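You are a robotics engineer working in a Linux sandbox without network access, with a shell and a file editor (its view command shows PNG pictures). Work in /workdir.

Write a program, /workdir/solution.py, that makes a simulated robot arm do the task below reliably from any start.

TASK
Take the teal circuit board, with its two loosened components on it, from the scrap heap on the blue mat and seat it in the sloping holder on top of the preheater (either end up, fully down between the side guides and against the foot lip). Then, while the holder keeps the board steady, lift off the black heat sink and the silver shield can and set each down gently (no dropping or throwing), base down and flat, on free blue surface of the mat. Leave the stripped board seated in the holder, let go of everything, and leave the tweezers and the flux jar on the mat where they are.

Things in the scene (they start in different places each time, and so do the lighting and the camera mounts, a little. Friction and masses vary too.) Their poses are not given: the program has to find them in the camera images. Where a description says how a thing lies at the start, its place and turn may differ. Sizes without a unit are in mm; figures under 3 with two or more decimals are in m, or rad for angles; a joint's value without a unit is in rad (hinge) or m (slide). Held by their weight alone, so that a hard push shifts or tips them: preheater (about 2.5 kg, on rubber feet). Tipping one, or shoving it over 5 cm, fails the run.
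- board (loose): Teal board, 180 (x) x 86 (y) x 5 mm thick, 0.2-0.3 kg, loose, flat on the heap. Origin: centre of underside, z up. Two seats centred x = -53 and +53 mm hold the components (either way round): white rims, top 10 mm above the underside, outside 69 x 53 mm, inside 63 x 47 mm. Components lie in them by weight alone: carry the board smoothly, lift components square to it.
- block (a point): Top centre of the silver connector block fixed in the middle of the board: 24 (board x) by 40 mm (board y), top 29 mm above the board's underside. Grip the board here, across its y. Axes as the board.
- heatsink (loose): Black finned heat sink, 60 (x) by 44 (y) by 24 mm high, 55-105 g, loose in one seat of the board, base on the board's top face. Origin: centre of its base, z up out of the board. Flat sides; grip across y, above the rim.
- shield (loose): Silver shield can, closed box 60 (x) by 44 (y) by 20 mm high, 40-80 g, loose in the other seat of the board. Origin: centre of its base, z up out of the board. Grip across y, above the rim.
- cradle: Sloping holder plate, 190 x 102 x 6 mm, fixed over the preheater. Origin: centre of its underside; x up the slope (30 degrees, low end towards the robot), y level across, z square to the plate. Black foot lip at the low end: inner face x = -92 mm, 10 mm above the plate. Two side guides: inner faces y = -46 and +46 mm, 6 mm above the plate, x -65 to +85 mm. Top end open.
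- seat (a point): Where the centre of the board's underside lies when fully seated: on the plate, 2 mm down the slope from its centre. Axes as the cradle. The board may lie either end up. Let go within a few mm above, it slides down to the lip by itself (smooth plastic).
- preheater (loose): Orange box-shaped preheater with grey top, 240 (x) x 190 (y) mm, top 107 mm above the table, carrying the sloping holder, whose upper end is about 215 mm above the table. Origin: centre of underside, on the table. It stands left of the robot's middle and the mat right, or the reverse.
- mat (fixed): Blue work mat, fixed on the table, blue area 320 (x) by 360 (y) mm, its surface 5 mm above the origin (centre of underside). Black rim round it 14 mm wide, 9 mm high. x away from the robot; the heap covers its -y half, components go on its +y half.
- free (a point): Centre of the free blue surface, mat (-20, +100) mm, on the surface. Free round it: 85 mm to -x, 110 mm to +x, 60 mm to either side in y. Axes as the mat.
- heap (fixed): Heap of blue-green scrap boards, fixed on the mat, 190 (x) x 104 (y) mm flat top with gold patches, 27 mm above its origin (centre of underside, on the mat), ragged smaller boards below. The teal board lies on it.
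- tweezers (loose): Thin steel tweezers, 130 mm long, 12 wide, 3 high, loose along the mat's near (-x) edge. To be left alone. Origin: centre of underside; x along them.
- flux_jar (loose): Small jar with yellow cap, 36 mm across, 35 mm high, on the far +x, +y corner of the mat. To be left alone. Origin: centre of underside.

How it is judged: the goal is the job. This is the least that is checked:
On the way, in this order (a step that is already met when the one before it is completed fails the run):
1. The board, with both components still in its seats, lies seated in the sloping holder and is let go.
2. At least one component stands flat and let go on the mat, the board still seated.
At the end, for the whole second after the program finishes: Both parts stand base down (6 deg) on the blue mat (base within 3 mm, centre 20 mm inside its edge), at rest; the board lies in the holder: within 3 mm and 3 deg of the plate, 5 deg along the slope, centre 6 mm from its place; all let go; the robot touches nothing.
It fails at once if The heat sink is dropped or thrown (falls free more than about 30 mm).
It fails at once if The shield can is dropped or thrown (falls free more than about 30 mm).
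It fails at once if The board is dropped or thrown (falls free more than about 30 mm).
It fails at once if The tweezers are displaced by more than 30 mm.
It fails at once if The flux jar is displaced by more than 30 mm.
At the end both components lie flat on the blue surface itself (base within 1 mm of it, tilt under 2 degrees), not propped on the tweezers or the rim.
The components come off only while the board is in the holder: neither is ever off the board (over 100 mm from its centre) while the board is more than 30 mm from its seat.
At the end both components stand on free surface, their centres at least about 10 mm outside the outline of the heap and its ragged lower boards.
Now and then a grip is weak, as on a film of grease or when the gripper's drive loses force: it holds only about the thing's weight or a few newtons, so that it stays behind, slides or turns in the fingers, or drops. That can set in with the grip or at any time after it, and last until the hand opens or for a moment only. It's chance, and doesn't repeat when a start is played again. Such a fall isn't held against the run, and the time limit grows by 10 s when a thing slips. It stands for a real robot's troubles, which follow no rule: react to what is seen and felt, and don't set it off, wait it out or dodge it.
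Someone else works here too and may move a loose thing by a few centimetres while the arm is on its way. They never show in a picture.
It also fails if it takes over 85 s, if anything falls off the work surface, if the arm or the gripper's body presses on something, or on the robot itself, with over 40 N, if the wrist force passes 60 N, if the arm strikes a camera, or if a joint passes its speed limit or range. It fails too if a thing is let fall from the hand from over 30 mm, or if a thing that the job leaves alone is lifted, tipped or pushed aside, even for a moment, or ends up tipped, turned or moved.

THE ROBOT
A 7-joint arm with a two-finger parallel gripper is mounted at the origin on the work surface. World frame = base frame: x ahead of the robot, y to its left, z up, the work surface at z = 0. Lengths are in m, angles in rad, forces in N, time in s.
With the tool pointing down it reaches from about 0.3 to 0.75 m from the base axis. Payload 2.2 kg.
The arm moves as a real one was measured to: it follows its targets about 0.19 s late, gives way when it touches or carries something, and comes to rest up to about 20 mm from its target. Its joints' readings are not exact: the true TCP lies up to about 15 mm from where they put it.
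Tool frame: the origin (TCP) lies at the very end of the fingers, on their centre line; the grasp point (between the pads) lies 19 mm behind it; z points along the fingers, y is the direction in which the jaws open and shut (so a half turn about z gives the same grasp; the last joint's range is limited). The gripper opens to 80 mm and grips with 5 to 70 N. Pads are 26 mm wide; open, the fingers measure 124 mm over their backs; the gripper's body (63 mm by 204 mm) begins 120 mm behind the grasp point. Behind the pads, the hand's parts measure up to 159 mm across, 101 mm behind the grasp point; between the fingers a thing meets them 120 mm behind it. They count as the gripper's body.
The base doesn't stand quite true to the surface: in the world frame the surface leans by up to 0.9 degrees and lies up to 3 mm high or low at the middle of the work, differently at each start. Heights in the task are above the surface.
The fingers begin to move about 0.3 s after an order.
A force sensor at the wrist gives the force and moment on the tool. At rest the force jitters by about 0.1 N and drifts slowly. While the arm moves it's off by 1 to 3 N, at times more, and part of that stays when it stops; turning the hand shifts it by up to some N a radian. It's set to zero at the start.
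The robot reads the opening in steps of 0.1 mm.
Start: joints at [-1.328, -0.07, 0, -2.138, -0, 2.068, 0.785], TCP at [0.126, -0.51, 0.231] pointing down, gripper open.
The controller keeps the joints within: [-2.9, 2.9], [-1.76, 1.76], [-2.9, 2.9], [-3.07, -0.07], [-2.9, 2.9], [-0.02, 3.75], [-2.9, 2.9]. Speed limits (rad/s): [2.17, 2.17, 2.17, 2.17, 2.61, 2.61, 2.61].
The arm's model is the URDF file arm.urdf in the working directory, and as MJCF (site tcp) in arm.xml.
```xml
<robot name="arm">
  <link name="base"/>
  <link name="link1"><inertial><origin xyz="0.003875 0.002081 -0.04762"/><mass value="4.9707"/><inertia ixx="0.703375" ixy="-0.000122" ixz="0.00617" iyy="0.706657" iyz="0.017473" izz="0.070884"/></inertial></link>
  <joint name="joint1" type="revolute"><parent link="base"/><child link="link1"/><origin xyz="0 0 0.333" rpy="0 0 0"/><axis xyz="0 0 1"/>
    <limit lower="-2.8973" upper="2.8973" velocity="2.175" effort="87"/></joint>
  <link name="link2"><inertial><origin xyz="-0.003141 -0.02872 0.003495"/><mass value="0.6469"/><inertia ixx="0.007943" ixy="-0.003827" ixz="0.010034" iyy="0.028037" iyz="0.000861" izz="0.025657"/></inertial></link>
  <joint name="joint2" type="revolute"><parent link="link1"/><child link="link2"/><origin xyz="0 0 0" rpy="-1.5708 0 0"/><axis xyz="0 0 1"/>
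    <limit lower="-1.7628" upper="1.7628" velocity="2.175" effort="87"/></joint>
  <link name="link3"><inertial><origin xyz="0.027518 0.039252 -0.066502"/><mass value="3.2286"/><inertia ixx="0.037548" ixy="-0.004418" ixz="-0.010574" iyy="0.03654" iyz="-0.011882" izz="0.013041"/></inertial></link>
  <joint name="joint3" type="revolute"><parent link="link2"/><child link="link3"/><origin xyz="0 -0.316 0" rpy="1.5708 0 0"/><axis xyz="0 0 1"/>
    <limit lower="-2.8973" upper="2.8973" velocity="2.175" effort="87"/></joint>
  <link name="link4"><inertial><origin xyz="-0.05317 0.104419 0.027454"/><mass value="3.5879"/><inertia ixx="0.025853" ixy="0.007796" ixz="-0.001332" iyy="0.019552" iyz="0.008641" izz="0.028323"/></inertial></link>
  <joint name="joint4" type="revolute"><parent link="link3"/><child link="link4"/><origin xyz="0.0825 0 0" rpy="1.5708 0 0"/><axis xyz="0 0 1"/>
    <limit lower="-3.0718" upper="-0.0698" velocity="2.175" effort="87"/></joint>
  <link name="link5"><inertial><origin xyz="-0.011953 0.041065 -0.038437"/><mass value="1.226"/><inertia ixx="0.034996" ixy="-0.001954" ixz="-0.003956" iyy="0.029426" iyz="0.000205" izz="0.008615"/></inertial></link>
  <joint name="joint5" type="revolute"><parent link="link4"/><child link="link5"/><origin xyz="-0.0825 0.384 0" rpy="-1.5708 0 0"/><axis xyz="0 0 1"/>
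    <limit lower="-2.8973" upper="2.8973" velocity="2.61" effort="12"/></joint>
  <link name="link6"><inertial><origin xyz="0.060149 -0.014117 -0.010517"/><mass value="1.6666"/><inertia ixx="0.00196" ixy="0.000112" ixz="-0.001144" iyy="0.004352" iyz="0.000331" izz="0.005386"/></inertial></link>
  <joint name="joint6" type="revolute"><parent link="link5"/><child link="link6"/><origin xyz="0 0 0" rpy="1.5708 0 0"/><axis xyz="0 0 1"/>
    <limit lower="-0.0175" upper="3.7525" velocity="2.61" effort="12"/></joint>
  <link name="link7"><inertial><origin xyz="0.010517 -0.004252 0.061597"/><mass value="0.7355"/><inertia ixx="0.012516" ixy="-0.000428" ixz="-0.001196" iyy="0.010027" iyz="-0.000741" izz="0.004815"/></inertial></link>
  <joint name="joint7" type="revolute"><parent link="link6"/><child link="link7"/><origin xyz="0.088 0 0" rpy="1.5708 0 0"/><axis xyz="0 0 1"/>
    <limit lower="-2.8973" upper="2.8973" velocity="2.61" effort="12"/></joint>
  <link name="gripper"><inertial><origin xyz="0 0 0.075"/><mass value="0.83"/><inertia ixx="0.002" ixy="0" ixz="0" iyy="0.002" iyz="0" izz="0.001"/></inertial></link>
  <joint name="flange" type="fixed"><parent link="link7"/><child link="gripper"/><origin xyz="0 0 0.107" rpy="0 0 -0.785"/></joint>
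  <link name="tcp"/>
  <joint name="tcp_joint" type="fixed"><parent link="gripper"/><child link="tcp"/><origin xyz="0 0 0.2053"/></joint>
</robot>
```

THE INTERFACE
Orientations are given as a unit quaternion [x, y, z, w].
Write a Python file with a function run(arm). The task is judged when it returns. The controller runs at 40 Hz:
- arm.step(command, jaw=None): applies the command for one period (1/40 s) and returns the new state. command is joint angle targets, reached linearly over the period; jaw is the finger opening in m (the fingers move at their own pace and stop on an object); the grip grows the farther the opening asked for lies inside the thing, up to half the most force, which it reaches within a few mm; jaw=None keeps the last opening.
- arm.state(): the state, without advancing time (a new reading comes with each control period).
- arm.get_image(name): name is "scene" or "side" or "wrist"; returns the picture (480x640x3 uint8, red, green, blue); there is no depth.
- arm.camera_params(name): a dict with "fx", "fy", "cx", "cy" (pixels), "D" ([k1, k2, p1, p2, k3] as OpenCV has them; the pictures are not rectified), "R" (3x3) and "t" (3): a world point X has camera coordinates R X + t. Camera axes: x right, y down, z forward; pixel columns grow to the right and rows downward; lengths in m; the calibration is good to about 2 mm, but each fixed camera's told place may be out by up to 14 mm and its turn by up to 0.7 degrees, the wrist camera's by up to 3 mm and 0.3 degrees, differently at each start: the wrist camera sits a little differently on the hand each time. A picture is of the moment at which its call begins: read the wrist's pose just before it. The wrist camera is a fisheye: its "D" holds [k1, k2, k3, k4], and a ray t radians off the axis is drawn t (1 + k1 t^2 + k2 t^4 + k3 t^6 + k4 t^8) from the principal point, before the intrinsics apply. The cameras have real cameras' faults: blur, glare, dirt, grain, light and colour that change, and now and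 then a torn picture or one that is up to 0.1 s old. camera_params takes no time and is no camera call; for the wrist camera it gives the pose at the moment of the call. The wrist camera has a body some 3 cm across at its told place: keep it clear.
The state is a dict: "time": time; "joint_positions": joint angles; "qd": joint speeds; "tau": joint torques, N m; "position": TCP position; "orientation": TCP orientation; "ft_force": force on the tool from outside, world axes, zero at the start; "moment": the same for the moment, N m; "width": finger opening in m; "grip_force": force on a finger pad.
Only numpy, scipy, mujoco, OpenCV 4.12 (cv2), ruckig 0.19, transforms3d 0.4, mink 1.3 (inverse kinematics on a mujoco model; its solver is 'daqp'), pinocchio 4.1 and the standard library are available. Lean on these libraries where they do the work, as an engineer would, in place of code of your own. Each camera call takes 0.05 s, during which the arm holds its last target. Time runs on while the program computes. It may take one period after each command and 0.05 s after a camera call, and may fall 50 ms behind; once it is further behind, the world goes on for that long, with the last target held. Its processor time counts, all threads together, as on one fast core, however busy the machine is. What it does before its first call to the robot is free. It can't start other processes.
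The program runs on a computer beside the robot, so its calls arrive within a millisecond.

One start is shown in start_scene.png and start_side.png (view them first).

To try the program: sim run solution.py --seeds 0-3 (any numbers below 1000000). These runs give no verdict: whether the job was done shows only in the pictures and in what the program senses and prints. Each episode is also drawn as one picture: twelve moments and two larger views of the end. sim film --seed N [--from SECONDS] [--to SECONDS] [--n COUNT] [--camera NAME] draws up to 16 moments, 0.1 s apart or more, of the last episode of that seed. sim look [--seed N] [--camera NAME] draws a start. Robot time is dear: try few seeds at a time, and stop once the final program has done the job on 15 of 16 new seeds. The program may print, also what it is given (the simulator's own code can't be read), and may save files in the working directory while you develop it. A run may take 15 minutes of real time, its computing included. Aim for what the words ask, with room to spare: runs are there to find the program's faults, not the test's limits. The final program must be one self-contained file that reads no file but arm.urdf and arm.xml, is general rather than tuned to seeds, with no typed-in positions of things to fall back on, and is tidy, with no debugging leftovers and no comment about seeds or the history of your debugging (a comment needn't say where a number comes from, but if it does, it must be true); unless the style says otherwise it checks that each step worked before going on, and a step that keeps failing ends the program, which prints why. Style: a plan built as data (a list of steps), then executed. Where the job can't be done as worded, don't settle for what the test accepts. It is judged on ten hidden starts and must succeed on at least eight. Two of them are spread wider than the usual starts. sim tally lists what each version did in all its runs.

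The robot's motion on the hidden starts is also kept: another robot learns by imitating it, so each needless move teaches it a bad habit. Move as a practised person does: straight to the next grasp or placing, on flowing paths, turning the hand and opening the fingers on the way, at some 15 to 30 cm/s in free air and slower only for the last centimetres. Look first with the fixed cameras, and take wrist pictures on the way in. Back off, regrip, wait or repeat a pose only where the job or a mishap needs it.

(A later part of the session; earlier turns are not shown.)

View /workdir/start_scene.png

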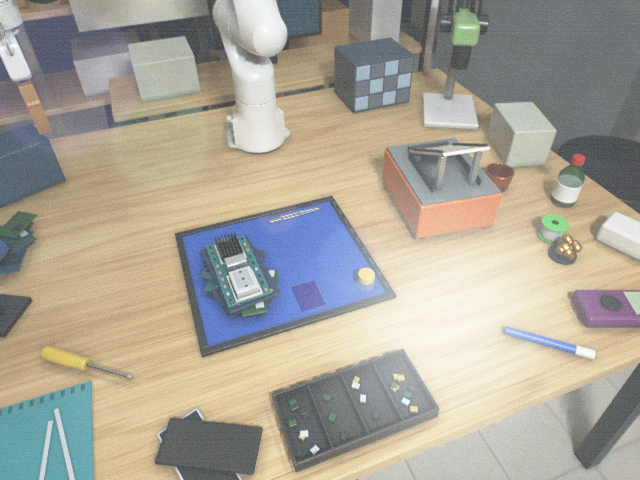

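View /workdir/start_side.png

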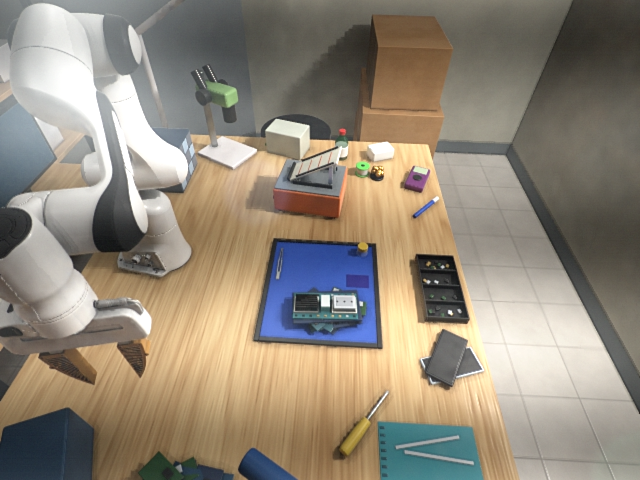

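```bash
cd /workdir; export OMP_NUM_THREADS=1; python - <<'E'
s=open('dev/vis.py').read()
s=s.replace("import itertools\n\nimport cv2\nimport mujoco",'''"""Seats a circuit board in a sloping holder and sets its two components down on the mat.

The fixed cameras give a first map of the bench. On the way in, the wrist camera fits box models
of the things to its pictures and the hand's path follows the result. Every set-down ends by touch.
The job itself is the list PLAN at the end of this file.
"""
import itertools
from collections import deque, namedtuple

import cv2
import mink
import mujoco''')
s=s.replace("SEAT_HEIGHT = 166.5\nBOX = shift(-10,","SEAT_HEIGHT = 165.5\nBOX = shift(-9.5,")
s=s.replace("HEAP = shift(20, -85, 5)    # in the mat's frame\n","")
s=s.replace("""(0, 9), BLACK),
            box(pm(95), pm(52), (0, 26), SLATE, HEAP, edges=False)],""","""(0, 9), BLACK),
            box(pm(18, 135), pm(18, 155), (5, 40), UNKNOWN, edges=False)],     # flux jar
    'heap': [box(pm(95), pm(52), (-27, -1), SLATE, edges=False)],""")
s=s.replace("               box(pm(95), pm(51), (0, 6), CREAM","               box((-40, 85), pm(54), (107, 108), SHADOW, BOX, edges=False),\n               box(pm(95), pm(51), (0, 6), CREAM")
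s=s.replace("CREAM, RED, YELLOW = (240, 238, 225), (220, 120, 100), (240, 215, 70)","CREAM, RED, SHADOW = (240, 238, 225), (220, 120, 100), (90, 92, 96)")
s=s.replace("""            self.last = local, found - J @ step, weight, step, normal
            share = np.mean((weight > 0) & (np.abs(found - J @ step) < 1))
""","""            matched = (weight > 0) & (np.abs(found - J @ step) < 1)
            crosswise = np.abs(J[:, 0]) > np.abs(J[:, 1])
            share = min(np.sum(matched & kind) / (np.sum(kind) + 2) for kind in (crosswise, ~crosswise))
""")
s+='''

# ---------------------------------------------------------------- motion
PERIOD = 1 / 40
FAST, CARRY, NEAR, CREEP = 0.28, 0.22, 0.09, 0.03       # speeds, m/s
SIZE = np.array([1, 1, 1, .22, .22, .22])               # weighs turns against shifts, m/rad


class Hand:
    """Moves the hand. A leading point runs along the path; smoothed, it is the arm's reference.

    The arm acts as a damped spring with dry friction, so the joint targets are the reference
    plus the stretch of that spring needed to follow it."""

    JOINT_SPRING = np.diag([37., 30, 50, 25, 35, 25, 10])
    TOOL_SPRING = np.diag([400.] * 3 + [15.] * 3)
    JOINT_DAMPER = np.diag([5, 6.5, 6, 5.5, 3, 2.3, 1.2])
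    TOOL_DAMPER = np.diag([37.] * 3 + [2.] * 3)
    FRICTION = np.array([.85, .75, .9, .85, .78, .63, .5])
    DELAY = 3       # periods before the arm responds
    WINDOW = np.hanning(22)[1:-1] / np.hanning(22).sum()

    def __init__(self):
        self.model = mujoco.MjModel.from_xml_path('arm.xml')
        self.data = mujoco.MjData(self.model)
        self.ik = mink.Configuration(self.model)
        self.tool_task = mink.FrameTask('tcp', 'site', 1., 0.3)
        self.posture_task = mink.PostureTask(self.model, 0.002, gain=0.01)
        self.posture_task.set_target(np.array([0, 0, 0, -2.1, 0, 2.2, 0.785]))
        self.limits = [mink.ConfigurationLimit(self.model, min_distance_from_limits=0.06),
                       mink.VelocityLimit(self.model, {f'joint{i + 1}': 1.5 for i in range(7)})]

    def connect(self, arm):
        self.arm, self.state = arm, arm.state()
        self.jaw = 0.08
        self.load = 0.          # weight carried, N
        self.trim = np.zeros(7)     # torque the model misses
        self.free = True        # touching nothing fixed, so errors may be corrected
        self.travelled = self.speed = 0.
        self.forces = deque([np.zeros(3)], maxlen=40)
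        self.hold(self.state['joint_positions'])

    @property
    def time(self):
        return self.state['time']

    @property
    def pose(self):
        T = np.eye(4)
        T[:3, :3] = Rotation.from_quat(self.state['orientation']).as_matrix()
        T[:3, 3] = self.state['position']
        return T @ FLIP

    def hold(self, joints):
        """Stops the reference at these joint angles."""
        self.ik.update(np.array(joints))
        self.lead = numbers(self.ik.get_transform_frame_to_world('tcp', 'site').as_matrix() @ FLIP)
        self.trail = deque([self.lead] * len(self.WINDOW), maxlen=len(self.WINDOW))
        self.path = deque([self.ik.q] * 8, maxlen=8)
        self.clock = self.arm.state()['time']

    def stop(self):
        self.hold(self.path[-1 - self.DELAY])

    def advance(self, lead=None):
        """Moves the reference on by a period, and commands the arm unless time has run ahead."""
        self.lead = self.lead if lead is None else lead
        self.trail.append(self.lead)
        target = matrix(self.WINDOW @ np.array(self.trail)) @ FLIP
        self.tool_task.set_target(mink.SE3.from_matrix(target))
        for _ in range(2):
            self.ik.integrate_inplace(mink.solve_ik(self.ik, [self.tool_task, self.posture_task], PERIOD / 2,
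                                                    'daqp', damping=1e-6, limits=self.limits), PERIOD / 2)
        self.path.append(self.ik.q)
        now = self.arm.state()['time']
        self.clock = max(self.clock + PERIOD, now - 2 * PERIOD)
        if self.clock > now + PERIOD / 2:
            self.command()

    def command(self):
        before, q, after = self.path[-3], self.path[-2], self.path[-1]
        speed, acceleration = (after - before) / (2 * PERIOD), (after - 2 * q + before) / PERIOD ** 2
        model, data = self.model, self.data
        data.qpos[:] = q
        mujoco.mj_forward(model, data)
        J, inertial = np.zeros((6, 7)), np.zeros(7)
        mujoco.mj_jacBody(model, data, J[:3], J[3:], model.nbody - 1)
        mujoco.mj_mulM(model, data, inertial, np.clip(acceleration, -6, 6))
        spring = self.JOINT_SPRING + J.T @ self.TOOL_SPRING @ J
        torque = (self.JOINT_DAMPER + J.T @ self.TOOL_DAMPER @ J) @ speed + inertial
        torque += self.FRICTION * np.tanh(speed / 0.012)
        mujoco.mj_jacSite(model, data, J[:3], J[3:], 0)
        torque += J[2] * self.load
        error = self.path[-3 - self.DELAY] - self.arm.state()['joint_positions']
        self.lag = J[:3] @ error
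        if self.free:
            self.trim = np.clip(self.trim + 3.5 * PERIOD * spring @ np.clip(error, -.01, .01), -4, 4)
            torque += 0.5 * spring @ error
        targets = q + np.linalg.solve(spring, torque + self.trim)
        last = self.state
        self.state = self.arm.step(np.clip(targets, *(model.jnt_range + (0.03, -0.03)).T), self.jaw)
        moved = np.linalg.norm(self.state['position'] - last['position'])
        self.travelled += moved
        self.speed = moved / max(self.time - last['time'], PERIOD)
        self.forces.append(np.array(self.state['ft_force']))

    def follow(self, points, speed, aim=None, each=None):
        """Leads the hand through `points`, without stopping at the last.

        `aim()` tells where the last point lies by now. `each()` may end the move by returning true."""
        points = np.vstack([self.lead, points])
        marks = np.r_[0, np.cumsum(np.linalg.norm(np.diff(points, axis=0) * SIZE, axis=1))]
        done, offset = 0., np.zeros(6)
        while True:
            done = min(done + speed * PERIOD, marks[-1])
            wanted = numbers(aim()) - points[-1] if aim else offset
            gap = wanted * min(1, (done + 0.01) / (0.6 * marks[-1] + 0.01)) - offset
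            size = np.linalg.norm(gap * SIZE)
            offset = offset + gap * min(1, 0.1 * PERIOD / (size + 1e-9))
            self.advance(np.array([np.interp(done, marks, column) for column in points.T]) + offset)
            if each and each():
                return True
            if done == marks[-1] and size < 0.1 * PERIOD:
                return False

    def line(self, aim, speed, each=None):
        return self.follow([numbers(aim())], speed, aim, each)

    def until(self, condition, seconds, aim=None, each=None):
        """Stays put, or with `aim()`, until the condition holds; tells whether it came to hold."""
        end = self.time + seconds
        while not condition():
            if self.time > end:
                return False
            if aim:
                self.line(aim, NEAR, each)
            else:
                self.advance()
                if each:
                    each()
        return True

    def touch(self, goal, each=None):
        """Creeps towards `goal` and stops on meeting resistance; tells whether it did."""
        way = goal[:3, 3] - self.lead[:3]
        back = -way / np.linalg.norm(way)

        def resisted():
            if each:
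                each()
            push = np.array(self.forces) @ back
            rise = push[-2:].mean() - np.median(push[-16:-4])
            self.free = self.free and self.speed > 1.5 * CREEP
            return rise > 5 or rise > 1.3 and -self.lag @ back > 1.2 * MM and self.speed < 0.6 * CREEP

        met = self.follow([numbers(goal)], CREEP, each=resisted)
        self.stop()
        return met

    def picture(self, camera):
        self.state = self.arm.state()
        params = self.arm.camera_params(camera)
        return Picture(self.arm.get_image(camera), params, camera == 'wrist', self.pose, self.state['width'])


def outline(boxes):
    return edge_samples([(T, half, colour, True) for T, half, colour, _ in boxes], 30 * MM)[0]


HAND_OUTLINE = outline([box(pm(14), pm(45), (0, 60), UNKNOWN), box(pm(16), pm(62), (60, 120), UNKNOWN),
                        box(pm(32), pm(102), (120, 200), UNKNOWN), box((45, 85), (-36, 4), (165, 200), UNKNOWN)])
OUTLINES = {name: outline(SHAPES[name][:1]) for name in ('board', 'heatsink', 'shield')}


def arch(start, goal, moving, obstacles):
    """The lowest curve from `start` to `goal` that keeps the `moving` points clear of the obstacles."""
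    boxes = [(pose @ T, half) for name, pose in obstacles.items() for T, half, _, _ in SHAPES[name]
             if np.prod(half) > 1e-6]
    into = inv(np.array([T for T, _ in boxes]))
    halves = np.array([half for _, half in boxes])[:, :, None]
    a, b = numbers(start), numbers(goal)
    span = np.linalg.norm(b[:3] - a[:3])
    u = np.linspace(0, 1, 19)[:, None]
    for top in max(a[2], b[2]) + np.arange(-0.05, 0.2, 0.025):
        rise = start[:3, 2] * max(top - a[2], 0)
        fall = goal[:3, 2] * max(top - b[2], 0.15 * span)
        xyz = ((1 - u) ** 3 * a[:3] + 3 * (1 - u) ** 2 * u * (a[:3] + rise)
               + 3 * (1 - u) * u ** 2 * (b[:3] + fall) + u ** 3 * b[:3])
        run = np.r_[0, np.cumsum(np.linalg.norm(np.diff(xyz, axis=0), axis=1))]
        turned = np.clip(run / (0.9 * run[-1] + 1e-9), 0, 1)[:, None]
        curve = np.c_[xyz, a[3:] + (b[3:] - a[3:]) * turned]
        local = into @ matrix(curve[::2])[:, None]
        beyond = np.maximum(np.abs(local[..., :3, :3] @ moving.T + local[..., :3, 3:]) - halves, 0)
        room = np.sqrt(np.sum(beyond ** 2, 2).min((1, 2)))
        near_ends = np.minimum(0.8 * room[0] + 0.1 * run, 0.8 * room[-1] + 0.1 * (run[-1] - run))
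        if np.all(room >= np.minimum(0.04, near_ends[::2])):
            break
    return curve[1:]


# ---------------------------------------------------------------- what is where
class Mishap(Exception):
    """A step did not work."""


class Track:
    """Sightings of one thing. Those made nearby, lately and at low speed count most."""

    def __init__(self, pose):
        self.pose, self.sightings, self.surprise = pose, [], np.inf

    def add(self, pose, doubt, hand, drift=0.04):
        self.surprise = np.linalg.norm((numbers(pose) - numbers(self.pose)) * (1, 1, .5, .1, 0, 0))
        self.sightings = self.sightings[-7:] + [(numbers(pose), doubt, hand.time, hand.travelled)]
        poses, doubts, times, places = map(np.array, zip(*self.sightings))
        weights = (doubts + 1.5 * MM * (hand.time - times) + drift * (hand.travelled - places)) ** -2.
        middle = np.quantile(poses, 0.5, axis=0, weights=weights, method='inverted_cdf')
        weights *= 1 / (1 + np.sum(((poses - middle) * SIZE / (5 * MM)) ** 2, 1)) ** 2
        self.pose = matrix(np.average(poses, 0, weights))

    def steady(self, hand, within):
        """Whether it was seen just now, and about where expected."""
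        return self.surprise < within and hand.time - self.sightings[-1][2] < 0.7


Kind = namedtuple('Kind', 'width height tips weight')
KINDS = {'board': Kind(40, 29, 12, 3.8),     # grip width, height, height of the fingertips (mm); N
         'heatsink': Kind(44, 24, 9, 0.8),
         'shield': Kind(44, 20, 8.5, 0.6)}
OPEN = 70 * MM
MATCH = 0.4     # least share of matching edges for a sighting

BENCH = [shift(x, y) for x in (340, 480, 620, 740) for y in range(-420, 421, 140)]
BENCH_STEPS = grid((60, 20), (60, 20), yaw=(30, 15))
HEAP_STEPS = grid((72, 6), (42, 6), yaw=(42, 7))
WIDE_STEPS = grid((48, 8), (48, 8), yaw=(12, 6))
MEDIUM_STEPS = grid((20, 5), (20, 5), yaw=(9, 3))
FINE_STEPS = grid((6, 3), (6, 3), (12, 6), yaw=(4, 2))
SLIP_STEPS = grid((12, 4), z=(12, 4), pitch=(35, 5))
RESTING = np.array([20 * MM] * 3 + [.5 * DEG, .5 * DEG, 10 * DEG])      # how far a fit may stray
GRIPPED = np.array([5 * MM, 2 * MM, 5 * MM, .3 * DEG, 5 * DEG, 1 * DEG])


class Job:
    """The robot's knowledge of the bench, and the steps it can take."""

    def __init__(self):
        self.hand, self.vision = Hand(), Vision()
        self.tracks = {}        # poses in the world, or in the hand for the thing held
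        self.riding = {}        # components still on the board: their poses on it
        self.held = None
        self.seated = False
        self.centring = 0.      # where, in mm across the jaws, the camera sees a gripped thing
        self.looked = -np.inf

    def scene(self, hand=None):
        poses = {name: track.pose for name, track in self.tracks.items()}
        if self.held:
            poses[self.held] = (self.hand.pose if hand is None else hand) @ poses[self.held]
        return self.loaded(poses)

    def loaded(self, poses):
        return {**poses, **{name: poses['board'] @ T for name, T in self.riding.items()}}

    def where(self, name):
        return self.scene()[name]

    # -------- looking
    def best_fit(self, picture, name, searches, sigma):
        """Fits the thing where it is expected and, if that differs, where a search finds it."""
        poses = self.scene(picture.hand)
        expected = found = poses[name]
        for steps, blur in searches:
            found, _ = self.vision.scan([picture], self.loaded({**poses, name: found}), name, steps, blur)
        apart = np.linalg.norm((numbers(found) - numbers(expected)) * (1, 1, .3, .1, .1, .1))
        fits = [self.vision.fit(picture, self.loaded({**poses, name: T}), name, T, sigma)
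                for T in ([expected, found] if apart > 3 * MM else [expected])]
        return max(fits, key=lambda fit: fit[1])

    def sight(self, picture, name):
        """Updates a thing's track from a wrist picture; tells whether it was seen."""
        if name == self.held:
            pose, share = self.best_fit(picture, name, [], GRIPPED)
            if share < MATCH + 0.15:
                pose, share = self.best_fit(picture, name, [(SLIP_STEPS, 3)], GRIPPED)
            if share > MATCH:
                self.tracks[name].add(inv(picture.hand) @ pose, 0.3 * MM, self.hand, drift=0)
        else:
            pose, share = self.best_fit(picture, name, [(WIDE_STEPS, 7), (FINE_STEPS, 3)], RESTING)
            if share > MATCH:
                distance = np.linalg.norm(pose[:3, 3] - picture.eye)
                self.tracks[name].add(pose, 0.015 * distance ** 2 + 0.03 * self.hand.speed, self.hand)
        return share > MATCH

    def in_view(self, name):
        x, y, z = (inv(self.hand.pose) @ self.where(name))[:3, 3]
        return name == self.held or np.hypot(x - 0.06, y) < min(1.1 * (0.19 - z), 0.35)

    def watch(self, *names, every=0.25):
        """What to do each period on the way: mind the grip, and now and then look at these things."""
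        def each():
            hand = self.hand
            if self.held and hand.state['width'] < (KINDS[self.held].width - 5) * MM:
                raise Mishap(f'the {self.held} slipped out of the fingers')
            if np.linalg.norm(hand.forces[-1]) > 25:
                raise Mishap('the hand ran into something')
            if hand.time > self.looked + every and any(map(self.in_view, names)):
                picture = hand.picture('wrist')
                self.looked = hand.time
                for name in filter(self.in_view, names):
                    self.sight(picture, name)
        return each

    def travel(self, aim, speed, each):
        """Swings over whatever lies between the hand and `aim()`."""
        obstacles, moving = self.scene(), HAND_OUTLINE
        if self.held:
            moving = np.r_[moving, apply(self.tracks[self.held].pose, OUTLINES[self.held])]
            for name in [self.held, *(self.riding if self.held == 'board' else ())]:
                del obstacles[name]
        self.hand.follow(arch(matrix(self.hand.lead), aim(), moving, obstacles), speed, aim, each)

    # -------- steps
    def survey(self):
        """Finds the mat, the holder and the board with the fixed cameras."""
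        vision, poses = self.vision, {}
        pictures = [self.hand.picture(camera) for camera in ('scene', 'side')]
        for name, height in (('mat', 0), ('holder', SEAT_HEIGHT)):
            rough = [vision.scan(pictures, {**poses, name: place @ shift(z=height)}, name, BENCH_STEPS, 9, 14)
                     for place in BENCH]
            rough.sort(key=lambda found: -found[1])
            poses[name], score = max((vision.scan(pictures, {**poses, name: T}, name, MEDIUM_STEPS, 5)
                                      for T, _ in rough[:3]), key=lambda found: found[1])
            if score < 0.45:
                raise Mishap(f'the {name} is not to be seen')
        views = []
        for picture in pictures:
            view = dict(poses)
            for name in poses:
                view[name], _ = vision.scan([picture], view, name, MEDIUM_STEPS, 3)
                view[name], _ = vision.fit(picture, view, name, view[name], RESTING * (1, 1, .03, .1, .1, 1))
            views.append(view)
        options = []
        for side in (1, -1):
            self.riding = {'heatsink': shift(-53 * side, 0, 5), 'shield': shift(53 * side, 0, 5)}
            on_mat = shift(10, -85, 32)
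            for steps, blur in ((HEAP_STEPS, 3), (FINE_STEPS[FINE_STEPS[:, 2, 3] == 0], 1)):
                scores = np.mean([vision.correlate(
                    picture, self.loaded({**view, 'board': view['mat'] @ on_mat, 'heap': view['mat'] @ on_mat}),
                    'board', steps, blur, 18) for picture, view in zip(pictures, views)], 0)
                on_mat = on_mat @ steps[scores.argmax()]
            options.append((scores.max(), on_mat, self.riding))
        score, on_mat, self.riding = max(options, key=lambda option: option[0])
        if score < 0.4:
            raise Mishap('the board is not to be seen')
        poses = {name: matrix(np.mean([numbers(view[name]) for view in views], 0)) for name in poses}
        poses['board'] = poses['heap'] = poses['mat'] @ on_mat
        self.tracks = {name: Track(pose) for name, pose in poses.items()}

    def pick(self, name):
        """Grips a thing and lifts it square to whatever it lies on."""
        hand, kind = self.hand, KINDS[name]
        landmark = 'board' if name in self.riding else name
        track, each = self.tracks[landmark], self.watch(landmark)

        def above(height):
            return lambda: self.where(name) @ shift(0, -self.centring, kind.tips + height)

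        def settled():
            off = (inv(above(0)()) @ hand.pose)[:3, 3] / MM
            return track.steady(hand, 3 * MM) and np.all(np.abs(off) < (5, 4, 16))

        hand.jaw = OPEN
        x, y, z = (inv(above(0)()) @ hand.pose)[:3, 3] / MM
        if abs(x) > 70 or abs(y) > 6 or abs(z) > 60:
            self.travel(above(45), FAST, self.watch(landmark, 'holder') if name == 'board' else each)
            if not hand.until(lambda: track.steady(hand, 8 * MM), 2.5, above(45), each):
                raise Mishap(f'the {name} is not where it was expected')
        hand.line(above(0), 1.3 * NEAR, each)
        if not hand.until(settled, 2.5, above(0), each):
            raise Mishap(f'the hand did not come to rest at the {name}')
        hand.jaw = (kind.width - 12) * MM
        hand.until(lambda: hand.state['width'] < (kind.width + 8) * MM, 1.5, above(0), self.watch())
        hand.free = False
        hand.until(lambda: hand.state['grip_force'] > 25, 0.6)
        if abs(hand.state['width'] / MM - kind.width) > 3:
            raise Mishap(f'the fingers did not close on the {name}')
        hand.hold(hand.state['joint_positions'])
        grip = inv(hand.pose) @ self.where(name)
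        self.riding.pop(name, None)
        self.held, self.tracks[name] = name, Track(grip)
        hand.load, hand.free = kind.weight, True
        clear = hand.pose @ shift(z=30)
        hand.line(lambda: clear, NEAR, self.watch(name))

    def release(self):
        hand, name = self.hand, self.held
        pose = self.where(name)
        hand.jaw = OPEN
        hand.until(lambda: hand.state['grip_force'] < 15 and hand.state['width'] > (KINDS[name].width + .5) * MM, 0.8)
        self.held, self.tracks[name] = None, Track(pose)
        hand.load = 0.
        hand.hold(hand.state['joint_positions'])
        hand.free = True
        if not hand.until(lambda: hand.state['width'] > (KINDS[name].width + 8) * MM, 1.):
            raise Mishap('the fingers did not open')

    def misfit(self):
        """The board's offset from its seat, in mm and degrees."""
        return numbers(inv(self.where('holder') @ SLOPE) @ self.where('board')) / ([MM] * 3 + [DEG] * 3)

    def seat(self):
        """Lays the held board between the holder's guides and lets go."""
        hand, holder, each = self.hand, self.tracks['holder'], self.watch('board', 'holder')

        def at(x, z):
            return lambda: holder.pose @ SLOPE @ shift(x, 0, z) @ inv(self.tracks['board'].pose)

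        def lined_up():
            x, y, z, yaw, pitch, roll = self.misfit()
            return (holder.steady(hand, 2 * MM) and z < 22 and 3 < x < 11
                    and abs(y) + 1.4 * abs(yaw) < 1.8 and max(abs(pitch), abs(roll)) < 2)

        self.travel(at(7, 45), CARRY, each)
        if not hand.until(lambda: holder.steady(hand, 8 * MM), 2.5, at(7, 45), each):
            raise Mishap('the holder is not where it was expected')
        hand.line(at(7, 14), NEAR, each)
        if not hand.until(lined_up, 3, at(7, 14), each):
            raise Mishap('the board did not line up with the holder')
        if not hand.touch(at(-1, -18)(), self.watch()):
            raise Mishap('the board did not meet the holder')
        print('contact', self.misfit())
        self.centring = self.tracks['board'].pose[1, 3] / MM
        self.release()
        picture = hand.picture('wrist')
        self.sight(picture, 'board'), self.sight(picture, 'holder')
        print('seated', self.misfit())

    def set_down(self, name, x, y):
        """Stands the held component on the mat at (x, y) in the mat's frame, and lets go."""
        hand, each = self.hand, self.watch(name, 'mat', every=0.4)

        def at(z):
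            return lambda: self.where('mat') @ shift(x, y, 5 + z) @ inv(self.tracks[name].pose)

        self.travel(at(45), FAST, each)
        hand.line(at(9), NEAR, each)
        if not hand.touch(at(-20)(), self.watch()):
            raise Mishap(f'the {name} did not meet the mat')
        print('contact', numbers(inv(self.where('mat')) @ self.where(name)) / ([MM] * 3 + [DEG] * 3))
        self.release()
        clear = hand.pose @ shift(z=40)
        hand.line(lambda: clear, 2 * NEAR, self.watch(name))

    def finish(self):
        hand = self.hand
        clear = matrix(hand.lead) @ shift(z=30)
        hand.line(lambda: clear, 2 * NEAR)
        hand.until(lambda: False, 0.6)


# ---------------------------------------------------------------- the plan
PLAN = [(Job.survey,), (Job.pick, 'board'), (Job.seat,), (Job.pick, 'heatsink'), (Job.set_down, 'heatsink', 35, 100),
        (Job.pick, 'shield'), (Job.set_down, 'shield', -50, 100), (Job.finish,)]


def run(arm):
    job = Job()
    job.hand.connect(arm)
    for action, *args in PLAN:
        try:
            action(job, *args)
        except Mishap as mishap:
            print('stopped', mishap)
            return
'''
open('solution.py','w').write(s)
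E
cat > dev/rec.py <<'E'
import sys,pickle,time,traceback
sys.path.insert(0,'/workdir')
import numpy as np, solution as S
np.set_printoptions(precision=1,suppress=True,linewidth=200)
U=np.array([S.MM]*3+[S.DEG]*3)
L=dict(steps=[],pics=[],fits=[],ev=[])
def run(arm):
    oc=S.Hand.command
    def command(h):
        oc(h);L['steps'].append(dict(h.state,ref=h.path[-2-h.DELAY].copy(),lead=h.lead.copy(),lag=h.lag.copy(),trim=h.trim.copy(),free=h.free,jaw=h.jaw))
    S.Hand.command=command
    op=S.Picture.__init__
    def pinit(p,*a): op(p,*a);p.id=len(L['pics']);L['pics'].append((arm.state()['time'],a))
    S.Picture.__init__=pinit
    ob=S.Job.best_fit
    def bf(j,pic,name,*a):
        t=time.perf_counter();sc=j.scene(pic.hand);r=ob(j,pic,name,*a);L['fits'].append(dict(pic=pic.id,name=name,pose=r[0],share=r[1],scene=sc,held=j.held,riding=dict(j.riding),speed=j.hand.speed,ms=(time.perf_counter()-t)*1e3));return r
    S.Job.best_fit=bf
    def wrap(c,n):
        f=getattr(c,n)
        def g(j,*a,**k):
            L['ev'].append((arm.state()['time'],n));return f(j,*a,**k)
        setattr(c,n,g)
    for n in('line','touch','until','hold'): wrap(S.Hand,n)
    for n in('travel','release'): wrap(S.Job,n)
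    try: S.run(arm)
    except Exception: print(traceback.format_exc())
    fn='/workdir/data/r_%d.pkl'%np.random.default_rng().integers(1e12)
    pickle.dump(L,open(fn,'wb'));print(fn)
E
cat > dev/go.sh <<'E'
#!/bin/bash
cd /workdir; sim run ${2:-dev/rec.py} --seeds $1 > /tmp/o.txt; grep -v 'data/r_' /tmp/o.txt; python - <<'P'
import re,os
for blk in re.split(r'\n(?=seed \d+:)',open('/tmp/o.txt').read()):
    s=re.match(r'seed (\d+):',blk);f=re.search(r'/workdir/data/r_\d+.pkl',blk)
    if s and f: os.rename(f.group(0),f'/workdir/data/run{s.group(1)}.pkl')
P
E
chmod +x dev/go.sh
cat > dev/log.py <<'E'
from util import *
L=pickle.load(open(f'/workdir/data/run{sys.argv[1]}.pkl','rb'));k=int(sys.argv[2]) if len(sys.argv)>2 else 0
t0,t1=map(float,sys.argv[3:5]) if len(sys.argv)>4 else (0,99)
o=[(t,'== '+n) for t,n in L['ev']]
for f in L['fits']:
    t,a=L['pics'][f['pic']];T=inv(a[3])@f['pose'] if f['held']==f['name'] else f['pose']
    o.append((t,f"   #{f['pic']} {f['name']}{'*' if f['held']==f['name'] else ''} {show(T)} sh {f['share']:.2f} v {f['speed']:.2f} {f['ms']:.0f}ms"))
if k:
  S=L['steps']
  for i in range(1,len(S),k):
    s=S[i];v=np.linalg.norm(s['position']-S[i-1]['position'])/(s['time']-S[i-1]['time'])
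    o.append((s['time'],f"{show(handT(s))} v{v*100:.0f} lag{s['lag']*1e3} e{abs(s['ref']-s['joint_positions']).max()*1e3:.0f} F{s['ft_force']} w{s['width']*1e3:.1f} g{s['grip_force']:.0f} {'' if s['free'] else 'X'}"))
last=None
for t,x in sorted(o,key=lambda a:a[0]):
    if t0<=t<=t1 and not(x=='== line' and last=='== line'): print('%.2f'%t,x)
    if x[:2]=='==': last=x
E
dev/go.sh 0; python dev/log.py 0 4
```

```text
seed 0: ran (12.25 s, 1.45 s of it while the program computed)
  peaks (forces smoothed over 0.04 s; joint_speed as a share of its limit): {'wrist_N': 4.51, 'joint_speed': 0.34}
  printed:
    stopped the board did not line up with the holder
seed 0 drawn, picture: /workdir/pics/film_19_0.png
1 run
0.00 == hold
1.04 == travel
1.09 [ 126.1 -509.1  229.   -76.1    0.2    0. ] v0 lag[ 0.  0. -0.] e11 F[0.  0.1 0.1] w80.5 g0 
1.19 [ 126.6 -508.3  228.2  -76.     0.3    0. ] v3 lag[ 0.3 -0.   0.2] e24 F[-0.9 -0.3  0.4] w80.5 g0 
1.29 [ 132.2 -505.2  224.9  -74.7    0.4    0.1] v10 lag[ 0.3 -0.2  2.5] e6 F[-2.7 -1.1  0.2] w80.5 g0 
1.39 [ 145.4 -498.2  221.   -71.7    0.5    0. ] v18 lag[-0.8  0.3  4.9] e16 F[-1.3  0.7 -0.8] w78.3 g0 
1.49 [ 163.6 -487.7  218.3  -67.6    0.5   -0. ] v22 lag[-2.1  0.6  5.5] e14 F[-0.1  0.8 -0. ] w71.5 g0 
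1.59 [ 182.4 -476.   217.   -63.2    0.4   -0. ] v22 lag[-2.5  0.7  4.1] e11 F[-1.3  1.2  0.7] w70.2 g0 
1.69 [ 200.3 -463.8  216.1  -58.9    0.3    0. ] v22 lag[-1.9  0.5  1.8] e6 F[-1.  -0.6 -0.6] w70.1 g0 
1.79 [ 217.9 -451.6  214.1  -54.5    0.2    0.1] v22 lag[-0.9 -0.   0.1] e3 F[-2.7  0.6 -0.5] w70.0 g0 
1.84    #2 board [ 510.4 -271.5   42.6   12.4    0.     0.1] sh 0.56 v 0.22 41ms
1.94 [ 244.1 -434.   209.   -48.5    0.1    0.1] v20 lag[ 0.6 -0.3 -0.4] e3 F[-0.9 -0.8 -0.4] w70.0 g0 
2.04 [ 262.  -422.6  205.8  -43.7    0.1    0.2] v23 lag[ 2.   0.3 -0.4] e4 F[-0.8  0.2 -0.8] w70.0 g0 
2.12    #3 board [ 513.9 -270.5   39.7   12.8    0.     0.2] sh 0.65 v 0.23 38ms
2.19 [ 292.3 -404.9  203.6  -36.2    0.     0.1] v22 lag[ 0.5 -1.  -0.6] e6 F[-1.5  0.8 -0.3] w70.0 g0 
2.29 [ 311.  -394.   201.8  -31.2    0.1    0. ] v22 lag[ 1.3 -1.  -0.6] e7 F[-1.4  0.2  1. ] w70.0 g0 
2.39    #4 board [ 515.1 -272.7   42.    12.8   -0.     0.4] sh 0.60 v 0.23 38ms
2.44 [ 341.5 -377.   195.6  -23.7    0.1    0.1] v24 lag[ 0.6 -0.9 -0.4] e4 F[-1.7  1.2 -1.4] w70.0 g0 
2.54 [ 360.1 -366.7  190.3  -19.4    0.1    0.1] v23 lag[ 1.4  0.2 -0.3] e3 F[-5.1 -1.3  0.3] w70.0 g0 
2.67    #5 board [ 517.4 -273.7   41.4   12.5   -0.1    0.4] sh 0.73 v 0.23 37ms
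2.69 [ 390.  -349.9  182.4  -12.4    0.     0.3] v24 lag[ 0.4  0.3 -0. ] e4 F[-3.7 -1.1 -0.3] w70.0 g0 
2.79 [ 408.1 -339.2  176.8   -8.3    0.1    0.3] v21 lag[0.3 0.  0.1] e3 F[-2.8 -1.1 -1.2] w70.0 g0 
2.89 [ 426.9 -328.1  170.5   -3.7    0.     0.3] v23 lag[ 0.4  0.2 -0.2] e1 F[-3.2 -3.1  1. ] w70.0 g0 
2.94    #6 board [ 519.7 -275.6   44.6   12.5   -0.2    0.3] sh 0.64 v 0.23 38ms
3.04 [ 454.2 -311.5  158.7    2.6    0.     0.4] v21 lag[-0.4 -0.4 -0.2] e4 F[-4.3 -2.1  1.7] w70.0 g0 
3.12 == until
3.12 == line
3.14 [ 471.7 -301.4  149.4    6.9   -0.1    0.4] v23 lag[ 0.4  0.3 -0.4] e1 F[-3.6 -1.9  0.7] w70.0 g0 
3.22    #7 board [ 520.7 -276.3   42.3   12.4   -0.1    0.3] sh 0.60 v 0.24 38ms
3.29 [ 498.  -286.2  129.5   11.4   -0.1    0.4] v23 lag[-0.4 -0.1 -0. ] e3 F[-1.7 -1.6 -0.6] w70.0 g0 
3.39 [ 510.5 -279.3  113.4   12.4   -0.1    0.4] v21 lag[-0.1  0.1 -0.6] e3 F[-3.3 -2.   0.5] w70.0 g0 
3.49    #8 board [ 521.9 -276.9   41.7   12.3   -0.     0.2] sh 0.35 v 0.19 39ms
3.52 == until
3.52 == line
3.54 [ 518.9 -275.3   89.7   12.6   -0.2    0.3] v14 lag[-0.7 -0.1  0.1] e2 F[-2.3 -2.  -2.4] w70.0 g0 
3.64 [ 520.  -275.5   77.7   12.5   -0.1    0.3] v12 lag[-0.6 -0.2  0.2] e3 F[-3.9 -2.2 -1.4] w70.0 g0 
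3.77    #9 board [ 522.5 -276.6   41.7   12.3   -0.2    0.3] sh 0.40 v 0.11 37ms
3.79 [ 520.2 -276.1   62.1   12.3   -0.1    0.3] v10 lag[-0.5  0.3  0.3] e3 F[-3.2 -2.6 -0.4] w70.0 g0 
3.89 [ 519.9 -276.3   56.4   12.3   -0.1    0.2] v4 lag[-0.1  0.5  0.5] e4 F[-3.2 -1.9 -1.1] w70.0 g0 
3.99 [ 519.9 -276.5   54.7   12.3   -0.     0.2] v1 lag[-0.1  0.7  0.3] e4 F[-3.5 -1.6 -0.1] w70.0 g0 
4.04 == until
4.04 == line
4.04    #10 board [ 522.6 -276.5   41.5   12.3   -0.3    0.3] sh 0.52 v 0.01 36ms
4.14 [ 519.9 -276.5   54.6   12.3   -0.     0.2] v0 lag[-0.1  0.7  0.1] e4 F[-3.4 -2.1  0.1] w70.0 g0 
4.24 [ 519.9 -276.4   54.5   12.3   -0.     0.2] v0 lag[0.2 0.6 0. ] e4 F[-3.4 -1.9  0.3] w70.0 g0 
4.34 [ 520.  -276.3   54.2   12.3   -0.     0.3] v1 lag[ 1.   0.3 -0. ] e4 F[-3.7 -2.  -0.4] w70.0 g0 
4.44 [ 520.7 -276.1   53.8   12.2   -0.1    0.3] v1 lag[ 1.3 -0.2 -0.1] e4 F[-3.3 -2.  -0.3] w63.8 g0 
4.54 [ 521.1 -276.1   53.8   12.3   -0.1    0.3] v0 lag[ 1.3 -0.4 -0.3] e4 F[-3.6 -1.8 -0.1] w54.2 g0 
4.62 == until
4.64 [ 521.1 -276.1   53.8   12.3   -0.1    0.3] v0 lag[ 1.4 -0.4 -0.3] e4 F[-3.3 -2.   0.1] w44.3 g0 X
4.72 == hold
4.72 == line
4.74 [ 521.1 -276.1   53.8   12.3   -0.1    0.3] v0 lag[0. 0. 0.] e0 F[-3.7 -2.1  0.4] w37.6 g35 
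4.79    #11 board* [  1.5  -1.4 -12.5   0.2  -0.5   0. ] sh 0.49 v 0.00 9ms
4.79    #11 board* [  1.5  -1.4 -12.5   0.2  -0.5   0. ] sh 0.49 v 0.00 25ms
4.89 [ 521.2 -276.1   53.8   12.3   -0.1    0.3] v0 lag[-0.  0. -0.] e0 F[-3.6 -2.1 -2.3] w37.6 g35 
4.99 [ 521.4 -276.2   54.2   12.3   -0.1    0.3] v1 lag[-0.2  0.1  0.6] e3 F[-3.2 -2.1 -4. ] w37.6 g35 
5.07 == travel
5.07    #12 board* [  1.5  -1.6 -12.3   0.3  -0.5   0. ] sh 0.51 v 0.02 10ms
5.07    #12 board* [  1.5  -1.6 -12.3   0.3  -0.5   0. ] sh 0.51 v 0.02 26ms
5.14 [ 522.9 -276.6   59.4   12.3   -0.3    0.2] v6 lag[-1.6  0.5  2.7] e11 F[-4.6 -2.6 -5.5] w37.6 g35 
5.24 [ 523.6 -276.3   66.9   12.3   -0.4    0.3] v9 lag[-2.5  0.4  3.8] e10 F[-2.7 -3.1 -4.4] w37.6 g35 
5.34    #13 board* [  1.7  -1.7 -12.4   0.4  -0.8   0. ] sh 0.57 v 0.11 9ms
5.39 [ 523.6 -273.5   85.4   12.4   -0.7    0.4] v15 lag[-2.5 -0.1  1.8] e7 F[-3.6 -1.5 -4.9] w37.6 g35 
5.49 [ 523.7 -267.9  100.9   12.2   -1.5    0.3] v18 lag[-2.7  1.   0.1] e10 F[-3.5 -4.2 -3.1] w37.6 g35 
5.62    #14 board* [  1.6  -1.9 -12.3   0.5  -0.9   0. ] sh 0.70 v 0.21 10ms
5.64 [ 522.7 -247.2  124.2   11.5   -3.5    0.3] v22 lag[-2.2  0.8 -1.5] e7 F[-4.6 -2.9 -3.2] w37.6 g35 
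5.74 [ 520.9 -229.5  136.2   11.2   -4.6    0.4] v21 lag[-0.5 -0.  -1.5] e7 F[-2.9 -3.4 -2.4] w37.6 g35 
5.84 [ 520.5 -210.4  146.3   10.7   -6.     0.4] v22 lag[ 0.2 -0.6 -0.7] e3 F[-2.6 -3.2 -4.5] w37.6 g35 
5.89    #15 board* [  1.6  -1.8 -12.6   0.4  -1.2   0. ] sh 0.63 v 0.22 8ms
5.99 [ 520.  -181.3  159.7   10.2   -8.     0.3] v20 lag[ 0.6 -1.5 -0. ] e2 F[-2.2 -1.7 -3.6] w37.6 g35 
6.09 [ 520.1 -162.6  167.8    9.8   -9.4    0.3] v21 lag[ 0.8 -0.4  0.4] e2 F[-2.7 -1.5 -4.2] w37.6 g35 
6.17    #16 board* [  1.4  -1.8 -12.    0.2  -1.4   0. ] sh 0.57 v 0.21 8ms
6.24 [ 520.5 -132.8  180.     9.2  -11.3    0.3] v21 lag[ 0.4 -0.5 -0.2] e2 F[-4.1 -1.  -3.1] w37.6 g35 
6.34 [ 520.8 -113.6  187.2    8.8  -12.6    0.3] v21 lag[ 0.6  0.5 -0.2] e2 F[-4.4 -3.  -3.2] w37.6 g35 
6.44    #17 board* [  0.9  -1.4 -11.2  -0.1  -1.5   0. ] sh 0.53 v 0.22 9ms
6.44    #17 board* [  0.9  -1.4 -11.2  -0.1  -1.5   0. ] sh 0.53 v 0.22 24ms
6.49 [521.6 -82.  197.    8.3 -14.6   0.2] v22 lag[ 0.3 -0.4 -0.5] e3 F[-4.5 -1.  -5.4] w37.6 g35 
6.59 [521.6 -62.4 202.5   8.1 -15.8   0.2] v20 lag[ 0.9  0.  -0.1] e2 F[-3.9 -3.1 -5.4] w37.6 g35 
6.72    #18 board* [  1.4  -1.4 -10.8  -0.1  -1.3   0.1] sh 0.51 v 0.22 8ms
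6.72    #18 board* [  1.4  -1.4 -10.8  -0.1  -1.3   0.1] sh 0.51 v 0.22 24ms
6.72    #18 holder [588.1 168.3 172.5   7.2   0.   -0.1] sh 0.52 v 0.22 46ms
6.82 [523.5 -16.  214.1   7.6 -18.7   0.1] v21 lag[  0.5 -10.8  -2.5] e21 F[-2.6 -0.4 -4.4] w37.6 g35 
6.92 [522.7  -3.9 217.1   7.5 -19.4   0.1] v10 lag[ 2.5 -4.5 -0.7] e8 F[-4.9 -2.  -3.9] w37.6 g35 
6.99    #19 board* [  1.2  -1.7 -10.9   0.1  -1.8   0.1] sh 0.62 v 0.11 9ms
6.99    #19 holder [589.5 168.  173.1   7.   -0.    0.1] sh 0.61 v 0.11 32ms
7.07 [529.2  15.3 223.7   7.1 -21.3  -0.1] v17 lag[0.6 8.  0.8] e11 F[-3.3 -1.5 -3.5] w37.6 g35 
7.17 [535.5  35.2 229.3   7.4 -22.8  -0.2] v25 lag[0.  9.2 1.5] e9 F[-2.7 -1.4 -2.5] w37.6 g35 
7.27    #20 board* [  1.8  -1.9 -12.    0.2  -0.8   0. ] sh 0.57 v 0.28 10ms
7.27    #20 holder [590.5 164.8 178.9   6.9  -0.2  -0.2] sh 0.71 v 0.28 31ms
7.32 [543.2  75.4 238.8   8.  -25.    0. ] v28 lag[ 0.8 -1.3 -0.6] e5 F[-1.5  0.3 -3.8] w37.6 g35 
7.42 [545.2  98.2 242.4   7.8 -26.2   0.2] v21 lag[ 2.3 -5.  -1.7] e8 F[-4.3 -0.9 -3.6] w37.6 g35 
7.47 == until
7.47 == line
7.54    #21 board* [  1.1  -1.8 -10.6   0.2  -2.1   0. ] sh 0.59 v 0.19 10ms
7.54    #21 holder [591.6 164.  181.5   7.2  -0.1   0.2] sh 0.58 v 0.19 46ms
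7.62 [552.5 134.3 241.    6.9 -28.6   0.2] v18 lag[ 0.2 -5.9 -1.2] e20 F[-3.  -0.2 -5.1] w37.6 g35 
7.72 [556.  145.7 235.4   6.7 -28.8   0.3] v11 lag[1.1 0.7 0.8] e9 F[-4.  -1.2 -5.1] w37.6 g35 
7.82    #22 board* [  0.9  -1.7 -10.9   0.2  -1.3   0. ] sh 0.71 v 0.12 10ms
7.82    #22 holder [595.2 168.4 176.4   6.8   0.   -0. ] sh 0.60 v 0.12 43ms
7.87 == until
7.87 == line
7.92 [570.5 160.9 224.    6.6 -28.7   0.1] v10 lag[-1.5  3.8  0.5] e8 F[-2.6  0.9 -4.3] w37.6 g35 
8.02 [575.9 164.3 219.1   6.7 -28.5   0.2] v8 lag[-0.7  1.2 -1.2] e3 F[-3.  -2.1 -4.5] w37.6 g35 
8.09    #23 board* [  0.9  -1.8 -11.2   0.2  -1.6  -0. ] sh 0.64 v 0.08 11ms
8.09    #23 holder [594.8 168.5 175.6   6.6  -0.   -0.4] sh 0.40 v 0.08 31ms
8.17 [582.2 167.  209.1   6.8 -28.3   0.1] v8 lag[ 0.9  0.  -1.7] e6 F[-3.4 -1.8 -4.7] w37.6 g35 
8.27 [585.1 168.4 203.6   6.7 -28.4   0. ] v5 lag[ 1.6 -0.2 -0.8] e5 F[-2.4 -1.4 -5.5] w37.6 g35 
8.37    #24 board* [  0.9  -1.9 -11.1   0.3  -1.3  -0.1] sh 0.73 v 0.03 11ms
8.37    #24 holder [593.4 167.6 175.8   6.6  -0.1  -0.1] sh 0.31 v 0.03 42ms
8.47 [587.4 168.  200.4   6.5 -28.4   0.1] v1 lag[0.5 1.1 0.9] e6 F[-3.  -1.8 -4.9] w37.6 g35 
8.57 [587.6 168.  200.7   6.5 -28.4   0.1] v0 lag[0.2 1.3 0.8] e3 F[-2.8 -1.8 -5.3] w37.6 g35 
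8.64    #25 board* [  1.   -2.  -11.1   0.2  -1.3  -0.1] sh 0.68 v 0.01 10ms
8.64    #25 holder [592.6 167.5 175.6   6.6  -0.1  -0.1] sh 0.00 v 0.01 27ms
8.72 [587.5 169.1 201.    6.6 -28.5   0.1] v1 lag[0.2 0.3 0.5] e2 F[-2.8 -1.8 -4.3] w37.6 g35 
8.82 [587.8 169.6 201.4   6.6 -28.6   0.2] v1 lag[ 0.  -0.3  0.1] e2 F[-2.9 -1.4 -5. ] w37.6 g35 
8.92    #26 board* [  1.   -2.  -11.3   0.3  -1.3  -0.1] sh 0.57 v 0.00 10ms
8.92    #26 holder [593.4 167.6 176.1   6.8  -0.1  -0. ] sh 0.20 v 0.00 40ms
9.02 [587.9 169.3 201.5   6.6 -28.6   0.2] v0 lag[-0.2 -0.1 -0.2] e3 F[-2.9 -1.8 -4.7] w37.6 g35 
9.12 [587.9 169.2 201.6   6.5 -28.6   0.2] v0 lag[-0.3  0.1 -0.2] e4 F[-3.1 -2.  -4.9] w37.6 g35 
9.19    #27 board* [  0.9  -1.9 -10.8   0.3  -1.6  -0.1] sh 0.52 v 0.00 10ms
9.19    #27 board* [  0.9  -1.9 -10.8   0.3  -1.6  -0.1] sh 0.52 v 0.00 18ms
9.19    #27 holder [593.9 167.6 176.2   6.7  -0.1   0. ] sh 0.20 v 0.00 42ms
9.33 [587.9 169.5 201.7   6.5 -28.6   0.3] v0 lag[-0.3 -0.2 -0.3] e5 F[-2.8 -1.7 -4.8] w37.6 g35 
9.46    #28 board* [  0.8  -2.  -11.2   0.4  -1.6  -0.2] sh 0.55 v 0.00 10ms
9.46    #28 holder [593.8 167.6 176.1   6.7  -0.1   0. ] sh 0.30 v 0.00 41ms
9.53 [587.9 169.5 201.8   6.5 -28.6   0.3] v0 lag[-0.2 -0.3 -0.4] e3 F[-2.7 -1.8 -4.9] w37.6 g35 
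9.63 [587.9 169.4 201.9   6.5 -28.6   0.3] v0 lag[-0.1 -0.2 -0.5] e3 F[-2.7 -1.8 -4.8] w37.6 g35 
9.73    #29 board* [  1.   -1.9 -11.4   0.3  -1.1  -0.2] sh 0.57 v 0.00 11ms
9.73    #29 holder [588.7 167.  175.1   6.7  -0.   -0. ] sh 0.00 v 0.00 32ms
9.78 [588.  169.3 201.9   6.4 -28.6   0.4] v0 lag[-0.1 -0.  -0.6] e4 F[-2.9 -2.  -4.8] w37.6 g35 
9.88 [588.  169.4 202.    6.4 -28.6   0.4] v0 lag[-0.1 -0.  -0.5] e3 F[-2.9 -2.  -4.8] w37.6 g35 
10.01    #30 board* [  1.2  -1.7 -12.1   0.2  -0.6  -0.2] sh 0.71 v 0.00 9ms
10.01    #30 holder [588.5 166.9 175.1   6.8  -0.   -0. ] sh 0.00 v 0.00 25ms
10.03 [587.9 169.  201.8   6.5 -28.6   0.2] v0 lag[-0.2  0.2 -0.4] e4 F[-2.9 -1.5 -5. ] w37.6 g35 
10.13 [587.6 169.  201.4   6.4 -28.6   0.2] v0 lag[-0.1  0.4  0. ] e5 F[-2.6 -1.6 -4.9] w37.6 g35 
10.23 [587.7 169.1 201.2   6.4 -28.8   0.3] v0 lag[-0.2  0.1  0.3] e4 F[-3.1 -1.5 -4.7] w37.6 g35 
10.28    #31 board* [  1.   -1.8 -11.2   0.3  -1.2  -0.2] sh 0.71 v 0.00 11ms
10.28    #31 holder [591.3 167.4 175.6   6.7  -0.   -0. ] sh 0.00 v 0.00 31ms
10.38 [587.7 169.3 200.8   6.4 -29.1   0.4] v0 lag[-0.6 -0.2  1. ] e4 F[-3.  -1.8 -4.9] w37.6 g35 
10.48 [587.7 169.1 200.7   6.4 -29.1   0.4] v0 lag[-0.6 -0.1  1.2] e4 F[-2.6 -1.6 -4.5] w37.6 g35 
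10.56    #32 board* [  0.8  -1.7 -12.    0.3  -1.   -0.2] sh 0.71 v 0.00 10ms
10.56    #32 holder [589.2 167.1 175.1   6.7  -0.   -0. ] sh 0.00 v 0.00 28ms
10.63 [587.8 169.5 200.9   6.4 -29.1   0.4] v0 lag[-0.5 -0.3  0.8] e5 F[-2.5 -2.  -4.6] w37.6 g35 
10.73 [587.6 169.6 201.    6.3 -29.    0.5] v0 lag[-0.2 -0.5  0.7] e7 F[-2.6 -1.7 -4.6] w37.6 g35 
10.83    #33 board* [  0.8  -2.  -11.2   0.4  -1.6  -0.2] sh 0.55 v 0.00 9ms
10.83    #33 holder [593.7 167.7 176.2   6.6  -0.1   0.1] sh 0.20 v 0.00 39ms
```

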